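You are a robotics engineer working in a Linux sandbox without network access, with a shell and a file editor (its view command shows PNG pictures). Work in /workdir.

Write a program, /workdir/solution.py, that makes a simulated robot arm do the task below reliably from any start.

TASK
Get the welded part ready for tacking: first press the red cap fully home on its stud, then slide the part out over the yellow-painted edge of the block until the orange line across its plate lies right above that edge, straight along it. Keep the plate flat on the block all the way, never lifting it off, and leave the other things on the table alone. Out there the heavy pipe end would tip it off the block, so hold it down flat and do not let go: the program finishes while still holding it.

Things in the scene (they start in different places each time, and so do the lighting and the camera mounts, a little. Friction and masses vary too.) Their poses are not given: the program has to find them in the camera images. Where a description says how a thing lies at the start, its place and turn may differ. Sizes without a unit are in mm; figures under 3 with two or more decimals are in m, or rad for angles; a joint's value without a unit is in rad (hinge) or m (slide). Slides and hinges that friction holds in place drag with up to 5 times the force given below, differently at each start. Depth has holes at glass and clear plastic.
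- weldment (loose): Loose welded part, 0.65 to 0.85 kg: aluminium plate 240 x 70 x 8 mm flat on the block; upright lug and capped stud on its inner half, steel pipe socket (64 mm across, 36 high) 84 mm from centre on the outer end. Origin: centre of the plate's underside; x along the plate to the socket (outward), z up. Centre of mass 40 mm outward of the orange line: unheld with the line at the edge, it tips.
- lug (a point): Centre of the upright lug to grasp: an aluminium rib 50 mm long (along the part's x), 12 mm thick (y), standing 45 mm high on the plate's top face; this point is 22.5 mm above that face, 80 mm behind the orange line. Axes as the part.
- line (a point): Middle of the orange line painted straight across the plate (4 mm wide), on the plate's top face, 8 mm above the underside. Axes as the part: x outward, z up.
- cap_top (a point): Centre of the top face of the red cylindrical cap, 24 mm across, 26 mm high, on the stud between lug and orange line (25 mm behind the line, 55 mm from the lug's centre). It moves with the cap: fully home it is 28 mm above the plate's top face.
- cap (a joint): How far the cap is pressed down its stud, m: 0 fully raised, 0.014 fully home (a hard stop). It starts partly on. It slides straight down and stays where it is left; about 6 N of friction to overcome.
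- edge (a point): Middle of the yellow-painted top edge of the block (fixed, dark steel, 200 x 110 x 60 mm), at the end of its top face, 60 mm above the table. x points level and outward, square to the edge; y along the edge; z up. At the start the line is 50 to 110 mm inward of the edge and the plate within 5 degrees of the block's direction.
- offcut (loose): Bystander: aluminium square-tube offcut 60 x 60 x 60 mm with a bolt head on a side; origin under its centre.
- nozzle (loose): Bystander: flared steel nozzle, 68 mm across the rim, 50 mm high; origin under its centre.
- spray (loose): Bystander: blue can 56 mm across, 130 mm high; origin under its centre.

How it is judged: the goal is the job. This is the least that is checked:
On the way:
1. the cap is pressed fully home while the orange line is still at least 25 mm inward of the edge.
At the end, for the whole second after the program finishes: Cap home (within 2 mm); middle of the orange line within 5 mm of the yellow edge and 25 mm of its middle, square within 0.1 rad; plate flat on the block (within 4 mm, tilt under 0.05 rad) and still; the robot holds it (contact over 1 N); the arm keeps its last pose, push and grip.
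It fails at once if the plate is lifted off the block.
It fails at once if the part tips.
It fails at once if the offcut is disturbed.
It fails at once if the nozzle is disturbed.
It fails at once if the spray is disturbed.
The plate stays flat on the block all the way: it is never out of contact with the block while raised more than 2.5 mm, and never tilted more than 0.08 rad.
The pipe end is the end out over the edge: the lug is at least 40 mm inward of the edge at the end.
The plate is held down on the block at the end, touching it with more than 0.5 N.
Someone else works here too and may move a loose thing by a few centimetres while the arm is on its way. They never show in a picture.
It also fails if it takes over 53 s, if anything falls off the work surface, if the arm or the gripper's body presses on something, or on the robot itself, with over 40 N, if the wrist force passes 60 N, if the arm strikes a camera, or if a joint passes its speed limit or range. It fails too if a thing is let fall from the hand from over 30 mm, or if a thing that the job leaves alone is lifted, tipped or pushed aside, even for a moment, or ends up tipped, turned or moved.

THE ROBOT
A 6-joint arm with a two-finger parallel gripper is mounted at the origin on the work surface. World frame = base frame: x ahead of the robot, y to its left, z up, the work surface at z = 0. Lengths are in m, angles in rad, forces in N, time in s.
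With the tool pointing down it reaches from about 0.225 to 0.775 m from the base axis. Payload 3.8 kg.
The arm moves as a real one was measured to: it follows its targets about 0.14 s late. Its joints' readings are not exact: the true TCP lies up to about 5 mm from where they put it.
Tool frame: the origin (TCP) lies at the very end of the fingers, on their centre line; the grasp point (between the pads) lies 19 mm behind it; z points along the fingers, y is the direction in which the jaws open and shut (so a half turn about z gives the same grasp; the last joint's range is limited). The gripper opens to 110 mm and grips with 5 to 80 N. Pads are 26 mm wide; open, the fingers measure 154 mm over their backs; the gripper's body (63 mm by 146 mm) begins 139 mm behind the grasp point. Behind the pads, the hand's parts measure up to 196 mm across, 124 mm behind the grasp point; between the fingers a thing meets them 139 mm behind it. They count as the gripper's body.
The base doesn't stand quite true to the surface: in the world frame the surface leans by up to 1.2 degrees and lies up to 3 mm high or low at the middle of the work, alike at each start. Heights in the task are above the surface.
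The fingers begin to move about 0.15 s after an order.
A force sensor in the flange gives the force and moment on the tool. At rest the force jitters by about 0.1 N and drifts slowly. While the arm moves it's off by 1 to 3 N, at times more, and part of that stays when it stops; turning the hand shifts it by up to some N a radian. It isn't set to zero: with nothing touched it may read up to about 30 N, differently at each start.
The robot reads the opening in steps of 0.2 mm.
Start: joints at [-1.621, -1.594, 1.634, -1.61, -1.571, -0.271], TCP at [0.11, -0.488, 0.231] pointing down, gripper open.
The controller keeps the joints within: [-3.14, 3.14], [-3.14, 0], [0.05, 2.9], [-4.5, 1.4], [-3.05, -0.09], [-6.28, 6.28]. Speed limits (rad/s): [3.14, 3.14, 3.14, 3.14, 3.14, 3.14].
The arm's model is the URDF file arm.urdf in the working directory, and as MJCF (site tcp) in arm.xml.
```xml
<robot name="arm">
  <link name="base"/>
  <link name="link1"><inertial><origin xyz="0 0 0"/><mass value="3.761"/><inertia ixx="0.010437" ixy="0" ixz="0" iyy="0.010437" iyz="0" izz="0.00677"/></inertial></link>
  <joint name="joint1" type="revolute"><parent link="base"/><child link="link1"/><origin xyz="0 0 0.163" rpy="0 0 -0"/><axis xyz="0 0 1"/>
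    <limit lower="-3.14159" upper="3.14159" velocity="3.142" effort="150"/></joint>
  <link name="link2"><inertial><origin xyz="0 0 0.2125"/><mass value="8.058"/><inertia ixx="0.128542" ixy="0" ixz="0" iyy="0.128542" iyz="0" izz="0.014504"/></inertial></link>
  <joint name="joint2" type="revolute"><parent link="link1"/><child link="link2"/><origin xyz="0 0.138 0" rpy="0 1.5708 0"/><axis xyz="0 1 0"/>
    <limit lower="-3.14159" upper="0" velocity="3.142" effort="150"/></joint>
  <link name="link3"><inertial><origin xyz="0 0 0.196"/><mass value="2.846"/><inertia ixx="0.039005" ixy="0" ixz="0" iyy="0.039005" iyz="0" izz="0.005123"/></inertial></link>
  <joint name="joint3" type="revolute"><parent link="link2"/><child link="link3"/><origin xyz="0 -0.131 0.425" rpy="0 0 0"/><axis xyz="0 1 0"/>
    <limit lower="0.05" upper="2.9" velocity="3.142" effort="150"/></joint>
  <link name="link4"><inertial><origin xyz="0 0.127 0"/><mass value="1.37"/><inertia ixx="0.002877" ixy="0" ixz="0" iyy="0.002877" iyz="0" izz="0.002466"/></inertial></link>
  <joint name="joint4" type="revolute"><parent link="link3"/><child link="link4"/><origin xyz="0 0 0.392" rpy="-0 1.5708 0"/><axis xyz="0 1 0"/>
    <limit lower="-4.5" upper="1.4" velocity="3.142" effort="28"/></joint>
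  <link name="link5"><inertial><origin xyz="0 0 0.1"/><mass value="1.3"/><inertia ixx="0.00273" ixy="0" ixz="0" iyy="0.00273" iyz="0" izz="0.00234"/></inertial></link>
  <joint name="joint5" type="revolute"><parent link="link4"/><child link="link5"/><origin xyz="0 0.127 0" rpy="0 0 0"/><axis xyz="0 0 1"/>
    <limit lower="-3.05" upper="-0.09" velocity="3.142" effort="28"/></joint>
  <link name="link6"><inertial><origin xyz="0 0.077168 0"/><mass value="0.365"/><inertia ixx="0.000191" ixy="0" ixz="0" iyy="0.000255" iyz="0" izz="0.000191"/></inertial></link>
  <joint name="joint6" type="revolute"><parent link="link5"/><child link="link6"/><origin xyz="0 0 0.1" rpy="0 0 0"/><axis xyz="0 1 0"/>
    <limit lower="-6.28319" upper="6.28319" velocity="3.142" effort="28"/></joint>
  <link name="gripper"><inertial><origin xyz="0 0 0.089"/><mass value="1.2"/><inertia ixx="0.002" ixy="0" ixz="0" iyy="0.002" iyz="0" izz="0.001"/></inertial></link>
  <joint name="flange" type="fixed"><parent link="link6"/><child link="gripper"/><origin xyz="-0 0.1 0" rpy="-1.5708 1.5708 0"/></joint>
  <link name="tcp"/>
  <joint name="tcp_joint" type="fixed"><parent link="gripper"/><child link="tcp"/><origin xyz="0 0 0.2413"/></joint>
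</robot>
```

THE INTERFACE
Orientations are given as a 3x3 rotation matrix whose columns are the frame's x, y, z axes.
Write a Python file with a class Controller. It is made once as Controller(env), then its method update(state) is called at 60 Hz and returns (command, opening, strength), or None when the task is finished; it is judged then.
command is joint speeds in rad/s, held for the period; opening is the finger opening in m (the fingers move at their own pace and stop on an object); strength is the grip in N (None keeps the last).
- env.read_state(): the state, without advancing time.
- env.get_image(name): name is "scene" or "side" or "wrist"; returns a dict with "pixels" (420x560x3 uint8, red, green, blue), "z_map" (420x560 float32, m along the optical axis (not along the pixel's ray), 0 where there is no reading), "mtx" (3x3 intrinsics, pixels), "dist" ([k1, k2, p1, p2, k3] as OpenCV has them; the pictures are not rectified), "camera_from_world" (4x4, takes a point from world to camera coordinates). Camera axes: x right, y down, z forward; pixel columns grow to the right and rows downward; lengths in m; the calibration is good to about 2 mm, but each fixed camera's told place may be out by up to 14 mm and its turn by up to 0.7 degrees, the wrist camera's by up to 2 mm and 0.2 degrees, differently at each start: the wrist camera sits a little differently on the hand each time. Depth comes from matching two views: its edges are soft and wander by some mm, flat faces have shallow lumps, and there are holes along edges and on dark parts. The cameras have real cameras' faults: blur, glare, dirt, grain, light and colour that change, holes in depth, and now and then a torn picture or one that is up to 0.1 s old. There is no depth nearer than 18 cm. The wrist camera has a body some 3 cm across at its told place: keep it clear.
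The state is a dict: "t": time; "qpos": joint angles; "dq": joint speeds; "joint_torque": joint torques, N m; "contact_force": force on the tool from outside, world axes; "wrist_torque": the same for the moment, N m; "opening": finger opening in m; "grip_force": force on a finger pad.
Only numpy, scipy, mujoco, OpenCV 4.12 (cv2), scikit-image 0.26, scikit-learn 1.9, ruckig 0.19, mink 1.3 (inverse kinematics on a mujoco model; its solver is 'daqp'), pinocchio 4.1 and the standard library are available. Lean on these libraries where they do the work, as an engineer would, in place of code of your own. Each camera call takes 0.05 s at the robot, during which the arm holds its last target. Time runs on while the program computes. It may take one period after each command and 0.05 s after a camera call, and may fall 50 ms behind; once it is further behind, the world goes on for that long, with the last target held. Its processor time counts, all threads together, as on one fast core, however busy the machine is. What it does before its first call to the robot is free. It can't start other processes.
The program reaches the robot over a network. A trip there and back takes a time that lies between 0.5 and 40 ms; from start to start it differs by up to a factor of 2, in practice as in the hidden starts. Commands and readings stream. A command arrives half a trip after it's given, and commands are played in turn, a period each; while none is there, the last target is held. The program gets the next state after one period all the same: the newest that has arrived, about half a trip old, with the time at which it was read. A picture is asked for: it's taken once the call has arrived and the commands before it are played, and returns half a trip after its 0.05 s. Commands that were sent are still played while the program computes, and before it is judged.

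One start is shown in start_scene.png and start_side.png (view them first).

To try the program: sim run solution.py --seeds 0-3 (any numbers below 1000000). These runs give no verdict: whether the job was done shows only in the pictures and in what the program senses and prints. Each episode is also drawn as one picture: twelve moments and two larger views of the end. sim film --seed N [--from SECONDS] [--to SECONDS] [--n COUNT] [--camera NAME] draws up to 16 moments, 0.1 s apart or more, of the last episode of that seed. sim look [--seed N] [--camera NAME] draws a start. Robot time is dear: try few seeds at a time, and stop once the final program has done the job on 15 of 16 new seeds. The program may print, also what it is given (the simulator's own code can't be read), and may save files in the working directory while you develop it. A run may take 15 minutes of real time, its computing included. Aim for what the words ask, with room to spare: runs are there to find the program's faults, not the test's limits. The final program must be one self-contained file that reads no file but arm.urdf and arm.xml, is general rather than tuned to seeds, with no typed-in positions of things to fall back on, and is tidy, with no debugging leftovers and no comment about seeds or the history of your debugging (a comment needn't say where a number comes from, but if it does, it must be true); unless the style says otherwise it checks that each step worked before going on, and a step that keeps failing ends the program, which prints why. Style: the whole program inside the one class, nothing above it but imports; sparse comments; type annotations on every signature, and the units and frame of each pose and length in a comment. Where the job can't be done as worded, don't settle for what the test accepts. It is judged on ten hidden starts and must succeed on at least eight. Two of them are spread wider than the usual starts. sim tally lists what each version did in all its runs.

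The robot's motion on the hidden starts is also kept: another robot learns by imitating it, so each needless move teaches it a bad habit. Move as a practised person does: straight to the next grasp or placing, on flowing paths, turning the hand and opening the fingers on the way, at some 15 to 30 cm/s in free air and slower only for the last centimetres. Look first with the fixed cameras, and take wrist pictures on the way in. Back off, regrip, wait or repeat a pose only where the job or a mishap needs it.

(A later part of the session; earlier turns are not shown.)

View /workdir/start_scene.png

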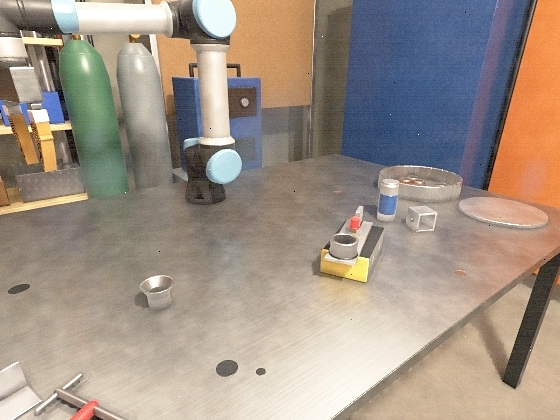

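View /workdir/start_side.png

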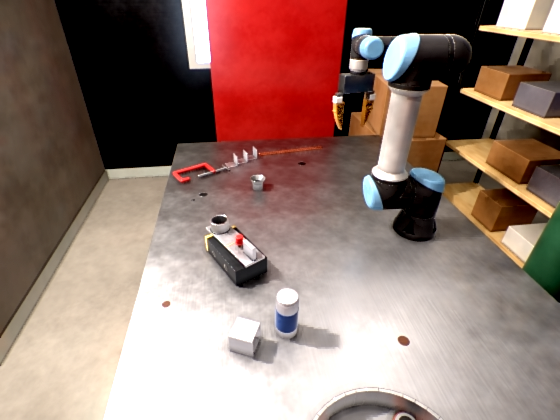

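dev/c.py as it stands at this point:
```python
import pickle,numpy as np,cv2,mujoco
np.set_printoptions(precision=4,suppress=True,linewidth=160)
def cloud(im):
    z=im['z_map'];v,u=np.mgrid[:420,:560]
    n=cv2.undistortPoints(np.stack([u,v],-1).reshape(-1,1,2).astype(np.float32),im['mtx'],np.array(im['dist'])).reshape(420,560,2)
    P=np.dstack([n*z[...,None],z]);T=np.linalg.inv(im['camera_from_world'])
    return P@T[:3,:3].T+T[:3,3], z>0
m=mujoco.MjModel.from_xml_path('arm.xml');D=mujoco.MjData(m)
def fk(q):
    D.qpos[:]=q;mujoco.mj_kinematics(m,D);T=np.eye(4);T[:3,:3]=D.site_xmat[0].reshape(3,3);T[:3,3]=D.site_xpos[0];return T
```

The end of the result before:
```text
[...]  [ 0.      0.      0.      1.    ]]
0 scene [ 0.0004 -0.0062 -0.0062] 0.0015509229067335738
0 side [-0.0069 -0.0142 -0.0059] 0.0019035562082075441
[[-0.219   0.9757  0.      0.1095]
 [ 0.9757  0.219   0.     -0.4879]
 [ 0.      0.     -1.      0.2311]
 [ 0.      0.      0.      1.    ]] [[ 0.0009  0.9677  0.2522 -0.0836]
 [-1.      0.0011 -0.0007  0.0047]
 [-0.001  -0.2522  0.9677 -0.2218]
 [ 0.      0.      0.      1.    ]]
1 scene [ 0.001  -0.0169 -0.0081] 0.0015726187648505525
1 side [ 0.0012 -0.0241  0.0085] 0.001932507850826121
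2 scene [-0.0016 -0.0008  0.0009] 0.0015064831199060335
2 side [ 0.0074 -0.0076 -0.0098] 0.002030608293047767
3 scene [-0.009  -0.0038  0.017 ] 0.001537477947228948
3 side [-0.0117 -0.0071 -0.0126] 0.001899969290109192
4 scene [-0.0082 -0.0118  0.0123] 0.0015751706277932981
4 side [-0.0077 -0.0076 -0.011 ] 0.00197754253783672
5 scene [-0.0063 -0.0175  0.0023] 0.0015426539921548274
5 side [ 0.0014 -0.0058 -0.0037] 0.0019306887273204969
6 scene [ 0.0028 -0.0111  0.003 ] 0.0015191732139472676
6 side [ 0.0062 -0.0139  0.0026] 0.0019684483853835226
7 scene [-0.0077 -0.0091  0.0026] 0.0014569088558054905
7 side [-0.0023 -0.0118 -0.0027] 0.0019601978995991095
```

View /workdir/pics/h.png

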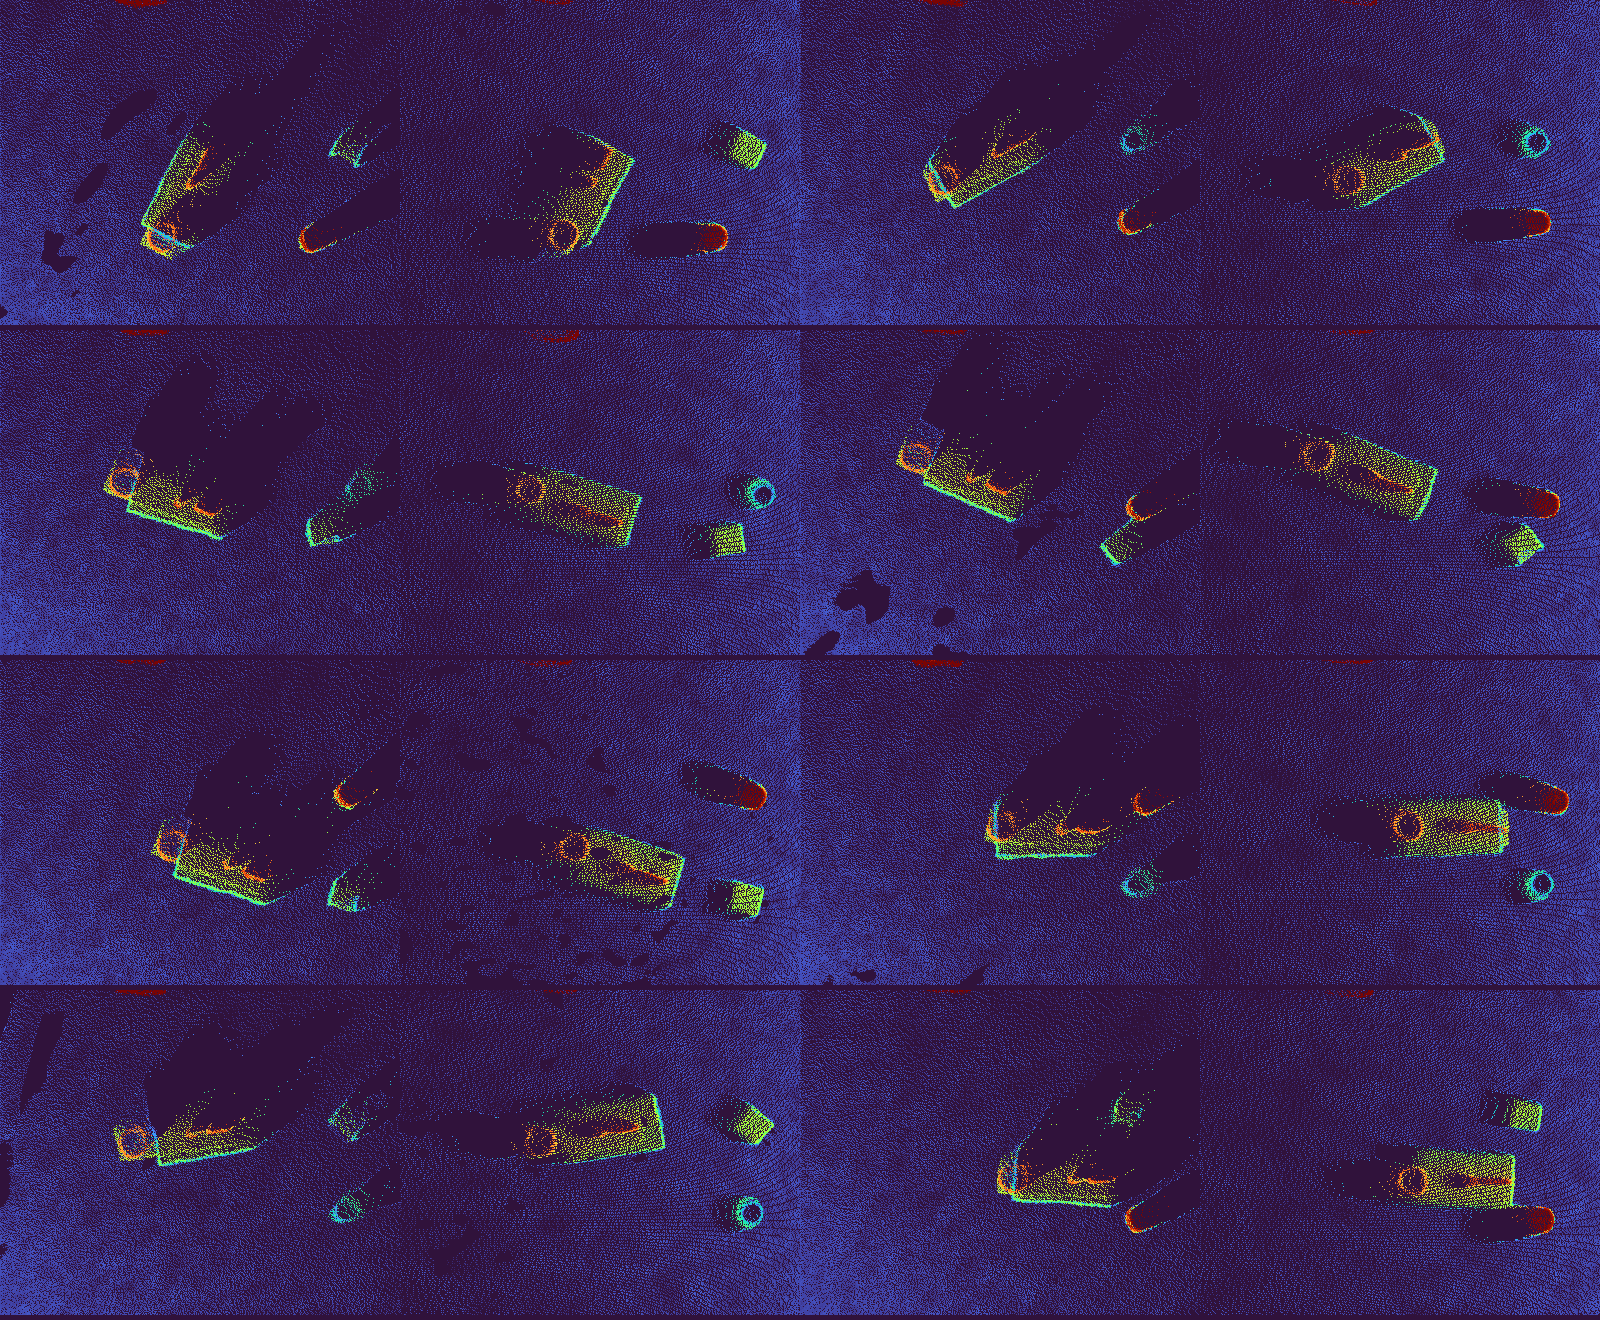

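```bash
cd /workdir; cat > dev/coarse.py <<'E'
import sys;sys.path.insert(0,'dev')
from c import *
import time
G=.005;X0,Y0,NX,NY=.1,-.6,170,240
def layers(im):
    P,ok=cloud(im);P=P[ok]
    P=P[(P[:,0]>X0)&(P[:,0]<X0+G*NX)&(P[:,1]>Y0)&(P[:,1]<Y0+G*NY)&(abs(P[:,2])<.2)]
    s=abs(P[:,2])<.035;A=np.c_[P[:,:2],np.ones(len(P))]
    for t in (.015,.008,.005):
        c=np.linalg.lstsq(A[s][::10],P[s,2][::10],rcond=None)[0];h=P[:,2]-A@c;s=abs(h)<t
    i=((P[:,0]-X0)/G).astype(int);j=((P[:,1]-Y0)/G).astype(int)
    L=np.zeros((3,NX,NY),np.float32)
    for k,(a,b) in enumerate(((-.015,.015),(.045,.08),(.085,.12))):
        o=(h>a)&(h<b);L[k,i[o],j[o]]=1
    return L,c
u,v=np.mgrid[-32:33,-32:33]*G
def find(L):
    best=(-1e9,)
    for th in np.radians(np.arange(0,180,6)):
        x=u*np.cos(th)+v*np.sin(th);y=-u*np.sin(th)+v*np.cos(th)
        k=((abs(x)<.1)&(abs(y)<.055)).astype(np.float32)
        s=cv2.filter2D(np.maximum(L[1],L[2])-L[0],-1,k,borderType=0)
        i,j=np.unravel_index(s.argmax(),s.shape)
        if s[i,j]>best[0]:best=(s[i,j],X0+(i+.5)*G,Y0+(j+.5)*G,th)
    out=[]
    for f in (0,np.pi):
      b=(-1e9,)
      for th in best[3]+f+np.radians(np.arange(-15,16,5)):
        x=u*np.cos(th)+v*np.sin(th);y=-u*np.sin(th)+v*np.cos(th)
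        r=np.hypot(x-.084,y)
        hi=((r<.035)&(r>.02))|((abs(x+.09)<.027)&(abs(y)<.009))|(np.hypot(x+.035,y)<.014)
        pl=(abs(x)<.12)&(abs(y)<.035)
        s=cv2.filter2D(L[2],-1,(hi*1.5-.5*pl).astype(np.float32),borderType=0)
        I,J=np.mgrid[:NX,:NY];s[np.hypot(X0+I*G-best[1],Y0+J*G-best[2])>.1]=-1e9
        i,j=np.unravel_index(s.argmax(),s.shape)
        if s[i,j]>b[0]:b=(s[i,j],X0+(i+.5)*G,Y0+(j+.5)*G,(th+np.pi)%(2*np.pi)-np.pi)
      out.append(b)
    return np.array(best),np.array(out)
if __name__=='__main__':
  for k in range(8):
    d=pickle.load(open(f'data/p{k}.pkl','rb'))
    for n in ('scene','side'):
        t=time.time();L,c=layers(d[n]);b,o=find(L);print(k,n,b,o[o[:,0].argmax()],o[:,0].min(),round(time.time()-t,2))
E
python dev/coarse.py
```

```text
0 scene [477.       0.5825   0.0775   2.618 ] [80.      0.5975  0.0675 -0.5236] 23.5 0.14
0 side [522.       0.5825   0.0675   2.618 ] [90.5     0.5925  0.0675 -0.5236] 32.0 0.13
1 scene [443.       0.5125   0.0775   2.0944] [84.      0.5225  0.0625 -1.1345] 19.5 0.14
1 side [525.       0.5225   0.0675   2.0944] [87.      0.5225  0.0725 -1.1345] 27.0 0.13
2 scene [481.       0.5375   0.0675   1.2566] [95.      0.5325  0.0275 -1.885 ] 29.0 0.14
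2 side [642.       0.5575   0.0675   1.2566] [67.      0.5525  0.0375 -1.885 ] 33.0 0.13
3 scene [488.       0.4925   0.0625   1.1519] [106.5      0.4825   0.0125  -1.9024] 32.5 0.14
3 side [646.       0.4925   0.0575   1.1519] [81.5     0.4775  0.0125 -1.9024] 31.5 0.14
4 scene [507.       0.6075   0.1625   1.2566] [88.      0.5975  0.1225 -1.9722] 23.5 0.14
4 side [664.       0.6175   0.1525   1.2566] [83.5     0.6025  0.1225 -1.9722] 31.0 0.14
5 scene [455.       0.5375   0.1975   1.6755] [88.5     0.5375  0.1875 -1.6406] 31.5 0.14
5 side [719.       0.5325   0.1925   1.6755] [98.      0.5325  0.1975 -1.6406] 33.5 0.14
6 scene [434.       0.4775   0.1125   1.7802] [94.5     0.4925  0.0525 -1.4486] 25.5 0.13
6 side [650.       0.4775   0.1175   1.6755] [85.      0.4925  0.0625 -1.3788] 34.5 0.13
7 scene [416.       0.5725   0.2325   1.4661] [83.      0.5775  0.2125 -1.5882] 34.0 0.14
7 side [768.       0.5775   0.2225   1.4661] [104.5      0.5825   0.2075  -1.5882] 42.0 0.13
```

```bash
cd /workdir; python - <<'E'
c=open('dev/c.py').read()
co=open('dev/coarse.py').read().split("if __name__")[0].replace("import sys;sys.path.insert(0,'dev')\nfrom c import *\n","")
open('dev/probe2.py','w').write(c+co+'''
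import mink,ruckig,os
from scipy.spatial.transform import Rotation as Ro
class Controller:
    def __init__(s,env):
        s.env=env;s.cfg=mink.Configuration(m);s.task=mink.FrameTask('tcp','site',1.,1.)
        s.log=[];s.ims=[];s.g=None;s.open=.11
    def update(s,st):
        s.st=st
        if s.g is None: s.g=s.run()
        r=next(s.g,None)
        if r is None:
            pickle.dump((s.log,s.ims,s.part),open(f'data/w{int(s.part[0]*1e4)}_{int(s.part[1]*1e4)}.pkl','wb'));print(s.part);return None
        s.log.append((st,s.cfg.q.copy(),s.open));return r,s.open,40
    def go(s,tg,shots=(),wait=0):
        s.i.target_position=list(tg);n=0;w=0
        while w<=wait:
            r=s.otg.update(s.i,s.o);s.o.pass_to_input(s.i);p=s.o.new_position
            if r==ruckig.Result.Finished:w+=1
            R=Ro.from_euler('z',p[3]).as_matrix()@np.diag([-1,1,-1.])
            s.task.set_target(mink.SE3.from_rotation_and_translation(mink.SO3.from_matrix(R),np.array(p[:3])))
            v=mink.solve_ik(s.cfg,[s.task],1/60,'daqp',1e-6);s.cfg.integrate_inplace(v,1/60)
            yield v
            n+=1
            if n in shots: s.shot()
    def shot(s):
        a=s.env.read_state();im=s.env.get_image('wrist');s.ims.append((a,im,s.env.read_state()))
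    def run(s):
        ps=[]
        for n in ('scene','side'):
            im=s.env.get_image(n);s.ims.append((None,im,None));b,o=find(layers(im)[0]);ps.append(o[o[:,0].argmax()][1:])
        s.part=p=np.mean(ps,0);e=np.array([np.cos(p[2]),np.sin(p[2])])
        s.cfg.update(s.st['qpos']);T=fk(s.st['qpos'])
        s.otg=ruckig.Ruckig(4,1/60);s.i=ruckig.InputParameter(4);s.o=ruckig.OutputParameter(4)
        s.i.current_position=[*T[:3,3],np.arctan2(-T[1,0],-T[0,0])]
        s.i.max_velocity=[.25,.25,.2,1];s.i.max_acceleration=[.8,.8,.8,3];s.i.max_jerk=[5,5,5,20];s.i.synchronization=ruckig.Synchronization.Phase
        cap=p[:2]-.035*e
        yield from s.go([*cap,.2,p[2]],(110,130,145),25);s.shot()
        yield from s.go([*cap,.16,p[2]],(),25);s.shot()
        s.open=0
        yield from s.go([*cap,.14,p[2]],(),70);s.shot()
        s.open=.04
        yield from s.go([*(cap-.055*e),.14,p[2]],(),25);s.shot()
''')
E
sim run dev/probe2.py --seeds 0-5; ls data pics
```

```text
seed 0: ran (8.97 s, 0.18 s of it while the program computed)
  peaks (forces smoothed over 0.04 s; joint_speed as a share of its limit): {'wrist_N': 2.53, 'joint_speed': 0.35}
  printed:
    [ 0.4825  0.015  -1.9024]
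seed 1: ran (9.12 s, 0.19 s of it while the program computed)
  peaks (forces smoothed over 0.04 s; joint_speed as a share of its limit): {'wrist_N': 2.64, 'joint_speed': 0.27}
  printed:
    [ 0.5975  0.0675 -0.5236]
seed 2: ran (9.11 s, 0.19 s of it while the program computed)
  peaks (forces smoothed over 0.04 s; joint_speed as a share of its limit): {'wrist_N': 2.73, 'joint_speed': 0.34}
  printed:
    [ 0.54    0.0325 -1.885 ]
seed 3: ran (9.17 s, 0.18 s of it while the program computed)
  peaks (forces smoothed over 0.04 s; joint_speed as a share of its limit): {'wrist_N': 2.49, 'joint_speed': 0.27}
  printed:
    [ 0.5225  0.0675 -1.1345]
seed 4: ran (9.4 s, 0.16 s of it while the program computed)
  peaks (forces smoothed over 0.04 s; joint_speed as a share of its limit): {'wrist_N': 2.61, 'joint_speed': 0.34}
  printed:
    [ 0.6025  0.125  -1.9286]
seed 5: ran (9.72 s, 0.15 s of it while the program computed)
  peaks (forces smoothed over 0.04 s; joint_speed as a share of its limit): {'wrist_N': 2.5, 'joint_speed': 0.31}
  printed:
    [ 0.535   0.1925 -1.6406]
seed 0 drawn, picture: /workdir/pics/film_14_0.png
seed 1 drawn, picture: /workdir/pics/film_14_1.png
seed 2 drawn, picture: /workdir/pics/film_14_2.png
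seed 3 drawn, picture: /workdir/pics/film_14_3.png
seed 4 drawn, picture: /workdir/pics/film_14_4.png
seed 5 drawn, picture: /workdir/pics/film_14_5.png
6 run
data:
p0.pkl
p1.pkl
p2.pkl
p3.pkl
p4.pkl
p5.pkl
p6.pkl
p7.pkl
w4825_150.pkl
w5225_675.pkl
w5349_1925.pkl
w5400_325.pkl
w5975_675.pkl
w6025_1250.pkl

pics:
d.png
film_14_0.png
film_14_1.png
film_14_2.png
film_14_3.png
film_14_4.png
film_14_5.png
h.png
scene.png
side.png
```

```bash
cd /workdir; cat > dev/w.py <<'E'
import sys,glob;sys.path.insert(0,'dev')
from c import *
fs=sorted(glob.glob('data/w*.pkl'))
def dz(im):
    P,ok=cloud(im);c=cv2.applyColorMap(np.clip((P[...,2]+.01)/.13*255,0,255).astype(np.uint8),cv2.COLORMAP_TURBO);c[~ok]=0;return c
log,ims,part=pickle.load(open(fs[0],'rb'))
r=[np.vstack([im['pixels'][...,::-1],dz(im)]) for a,im,b in ims[2:]]
print(len(r));r+=[r[0]*0]*(8-len(r))
cv2.imwrite('pics/a.png',np.vstack([np.hstack(r[:4]),np.hstack(r[4:])]))
r=[]
for f in fs:
    log,ims,part=pickle.load(open(f,'rb'));im=ims[-4][1];r.append(np.vstack([im['pixels'][...,::-1],dz(im)]))
cv2.imwrite('pics/b.png',np.vstack([np.hstack(r[:3]),np.hstack(r[3:])]))
H=np.linalg.inv(fk(ims[-4][0]['qpos']))@np.linalg.inv(ims[-4][1]['camera_from_world'])
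for a,im,b in ims[2:]:
    C=np.linalg.inv(im['camera_from_world'])[:3,3];print(a['t'],b['t'],(fk(a['qpos'])@H)[:3,3]-C,(fk(b['qpos'])@H)[:3,3]-C)
for st,q,o in log[::8]: print(round(st['t'],3),fk(st['qpos'])[:3,3],fk(q)[:3,3]-fk(st['qpos'])[:3,3],o,round(st['opening'],4),st['contact_force'],st['grip_force'])
E
python dev/w.py
```

View /workdir/pics/a.png

View /workdir/pics/b.png

```text
7
2.1083 2.175 [-0.0029 -0.0042  0.0002] [ 0.0087  0.0124 -0.0006]
2.5083 2.575 [-0.0029 -0.0041  0.0002] [ 0.0086  0.0123 -0.0006]
2.825 2.8917 [-0.0028 -0.004   0.0002] [ 0.0085  0.012  -0.0005]
3.9583 4.025 [0. 0. 0.] [0. 0. 0.]
5.0917 5.1583 [ 0.  0. -0.] [ 0.  0. -0.]
6.8417 6.9083 [0. 0. 0.] [0. 0. 0.]
8.025 8.0917 [ 0.  0. -0.] [ 0.  0. -0.]
0.0 [ 0.1095 -0.4879  0.2311] [ 0.  0. -0.] 0.11 0.1106 [-12.4695  -1.148   -3.7114] 0.0
0.408 [ 0.1096 -0.4878  0.2311] [ 0.0021  0.0028 -0.0001] 0.11 0.1106 [-12.4343  -0.9801  -3.4549] 0.0
0.542 [ 0.1115 -0.4852  0.2308] [ 0.0116  0.0147 -0.0006] 0.11 0.1102 [-13.6853  -1.8825  -4.1224] 0.0
0.675 [ 0.121  -0.4732  0.2303] [ 0.0238  0.0306 -0.0014] 0.11 0.1099 [-13.0721  -2.2847  -2.7783] 0.0
0.808 [ 0.1404 -0.4487  0.2292] [ 0.0304  0.0393 -0.0019] 0.11 0.1099 [-12.4111  -2.1345  -2.0149] 0.0
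0.942 [ 0.1653 -0.4174  0.2278] [ 0.0316  0.0413 -0.0021] 0.11 0.1099 [-12.0926  -0.0475  -4.7144] 0.0
1.075 [ 0.1913 -0.3844  0.2263] [ 0.0317  0.0416 -0.0022] 0.11 0.1099 [-11.7997  -0.1681  -2.5272] 0.0
1.208 [ 0.2174 -0.3511  0.2247] [ 0.0317  0.0417 -0.0022] 0.11 0.1099 [-12.7622  -1.3324  -3.9051] 0.0
1.342 [ 0.2435 -0.3178  0.223 ] [ 0.0317  0.0418 -0.0021] 0.11 0.1099 [-11.5435  -1.1562  -3.5621] 0.0
1.475 [ 0.2696 -0.2845  0.2214] [ 0.0317  0.0418 -0.0021] 0.11 0.1099 [-12.47    -1.0077  -6.1226] 0.0
1.608 [ 0.2957 -0.2513  0.2198] [ 0.0317  0.0419 -0.0021] 0.11 0.1099 [-12.8432  -2.2103  -3.5034] 0.0
1.742 [ 0.3217 -0.218   0.2181] [ 0.0318  0.0419 -0.002 ] 0.11 0.1099 [-12.4811  -1.266   -4.6537] 0.0
1.875 [ 0.3477 -0.1847  0.2165] [ 0.0318  0.042  -0.0021] 0.11 0.1099 [-11.769   -0.4867  -4.5572] 0.0
2.008 [ 0.3738 -0.1515  0.215 ] [ 0.0319  0.0421 -0.0021] 0.11 0.1099 [-12.9846  -1.2263  -2.608 ] 0.0
2.208 [ 0.4114 -0.103   0.2127] [ 0.0203  0.027  -0.0014] 0.11 0.1099 [-11.2453   2.3444  -2.7574] 0.0
2.342 [ 0.4284 -0.0811  0.2116] [ 0.0294  0.0384 -0.0019] 0.11 0.1099 [-13.3977  -1.529   -3.5647] 0.0
2.475 [ 0.4522 -0.051   0.2103] [ 0.0316  0.0416 -0.0022] 0.11 0.1099 [-12.7171  -1.0313  -3.1156] 0.0
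2.675 [ 0.4842 -0.0095  0.2081] [ 0.0258  0.0335 -0.0017] 0.11 0.1099 [-13.255   -1.3474  -3.054 ] 0.0
2.808 [0.505  0.0167 0.2071] [ 0.0311  0.0406 -0.0022] 0.11 0.1099 [-13.3349  -0.8456  -3.3321] 0.0
3.008 [0.5352 0.0557 0.205 ] [ 0.027   0.0349 -0.0017] 0.11 0.1099 [-14.0371  -0.7257  -3.9889] 0.0
3.142 [0.557  0.0831 0.204 ] [ 0.0306  0.04   -0.0023] 0.11 0.1099 [-13.27     0.6786  -2.6338] 0.0
3.275 [0.5817 0.1145 0.2025] [ 0.0246  0.0324 -0.0019] 0.11 0.1099 [-11.2391   0.4826  -3.3233] 0.0
3.408 [0.6013 0.1401 0.201 ] [ 0.0127  0.0167 -0.0009] 0.11 0.1099 [-10.9464   0.9114  -3.2807] 0.0
3.542 [0.6115 0.1535 0.2001] [ 0.0033  0.0042 -0.0001] 0.11 0.1099 [-12.0089   1.2214  -3.7957] 0.0
3.675 [0.6142 0.1571 0.1999] [0.0006 0.0006 0.0001] 0.11 0.1099 [-12.4343   0.6862  -3.9922] 0.0
3.808 [0.6147 0.1577 0.2   ] [0.0001 0.0001 0.    ] 0.11 0.1099 [-12.888    0.0117  -3.6265] 0.0
3.942 [0.6147 0.1578 0.2   ] [0. 0. 0.] 0.11 0.1099 [-12.6958   0.202   -3.663 ] 0.0
4.142 [0.6148 0.1578 0.2   ] [-0.     0.    -0.002] 0.11 0.1099 [-12.7739   0.3219  -3.4531] 0.0
4.275 [0.6148 0.1578 0.1982] [-0.0001 -0.     -0.0119] 0.11 0.1099 [-12.5527   0.2289  -3.2146] 0.0
4.408 [0.615  0.1578 0.1888] [-0.0002 -0.     -0.0187] 0.11 0.1099 [-12.8142   0.0561  -2.2332] 0.0
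4.542 [0.6148 0.1578 0.174 ] [-0.0001 -0.     -0.0131] 0.11 0.1099 [-12.3677   1.1107  -4.4363] 0.0
4.675 [0.6146 0.1578 0.1634] [ 0.0001  0.     -0.0034] 0.11 0.1099 [-12.1476   0.7852  -4.0904] 0.0
4.808 [0.6147 0.1578 0.1605] [ 0.0001  0.     -0.0005] 0.11 0.1099 [-12.3261  -0.1399  -3.2286] 0.0
4.942 [0.6147 0.1578 0.1601] [ 0.     -0.     -0.0001] 0.11 0.1099 [-12.1584   0.3804  -2.8177] 0.0
5.075 [0.6148 0.1578 0.16  ] [ 0.  0. -0.] 0.11 0.1099 [-12.3646   0.4657  -3.1098] 0.0
5.275 [0.6148 0.1578 0.16  ] [-0.     0.    -0.002] 0 0.1099 [-12.4426   0.459   -3.0512] 0.0
5.408 [0.6149 0.1578 0.1583] [-0.0001 -0.     -0.0094] 0 0.0901 [-12.3567   0.7378  -2.6167] 0.0
5.542 [0.6149 0.1578 0.1509] [-0.0001 -0.     -0.01  ] 0 0.0372 [-12.5736   0.1949  -3.9718] 0.0
5.675 [0.6147 0.1578 0.143 ] [ 0.0001  0.     -0.003 ] 0 0.0028 [-12.3251   0.0651  -3.1488] 0.0
5.808 [0.6147 0.1578 0.1404] [ 0.0001  0.     -0.0004] 0 0.0004 [-12.258    0.5804  -3.3985] 0.0
5.942 [0.6147 0.1578 0.1401] [ 0.      0.     -0.0001] 0 0.0004 [-12.6107   0.7664  -3.0062] 0.0
6.075 [0.6148 0.1578 0.14  ] [-0.  0. -0.] 0 0.0004 [-12.4431   0.3477  -3.3005] 0.0
6.208 [0.6148 0.1578 0.14  ] [-0.  0. -0.] 0 0.0004 [-12.4119   0.5905  -3.4993] 0.0
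6.342 [0.6148 0.1578 0.14  ] [-0.  0. -0.] 0 0.0004 [-12.4378   0.4029  -3.2568] 0.0
6.475 [0.6148 0.1578 0.14  ] [-0.  0.  0.] 0 0.0004 [-12.9101   0.3625  -3.4629] 0.0
6.608 [0.6148 0.1578 0.14  ] [-0.  0. -0.] 0 0.0004 [-12.6822   0.4377  -2.9402] 0.0
6.742 [0.6148 0.1578 0.14  ] [-0.  0.  0.] 0 0.0004 [-12.6323   0.5853  -3.1174] 0.0
6.942 [0.6148 0.1578 0.14  ] [ 0.      0.0001 -0.    ] 0.04 0.0004 [-12.6903   0.5153  -3.09  ] 0.0
7.075 [0.6148 0.158  0.14  ] [0.0018 0.0049 0.    ] 0.04 0.0004 [-12.7042  -0.1338  -2.9714] 0.0
7.208 [0.6165 0.1622 0.14  ] [ 0.0063  0.017  -0.    ] 0.04 0.033 [-12.9955  -1.3227  -3.4906] 0.0
7.342 [0.6216 0.1756 0.1401] [ 0.0082  0.0224 -0.0001] 0.04 0.0395 [-12.4381   0.0811  -3.3705] 0.0
7.475 [0.6282 0.1933 0.1401] [ 0.0054  0.0149 -0.0001] 0.04 0.04 [-12.43     0.8321  -3.1917] 0.0
7.608 [0.6325 0.2052 0.14  ] [ 0.0015  0.0041 -0.    ] 0.04 0.04 [-12.2053   1.1244  -3.5194] 0.0
7.742 [0.6337 0.2087 0.1399] [0.0003 0.0006 0.0001] 0.04 0.04 [-12.2946   0.0532  -4.0124] 0.0
7.875 [0.634  0.2092 0.14  ] [0.     0.0001 0.    ] 0.04 0.04 [-12.0833   0.1174  -4.1142] 0.0
8.008 [0.634  0.2093 0.14  ] [0. 0. 0.] 0.04 0.04 [-12.2783   0.2425  -3.9363] 0.0
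```

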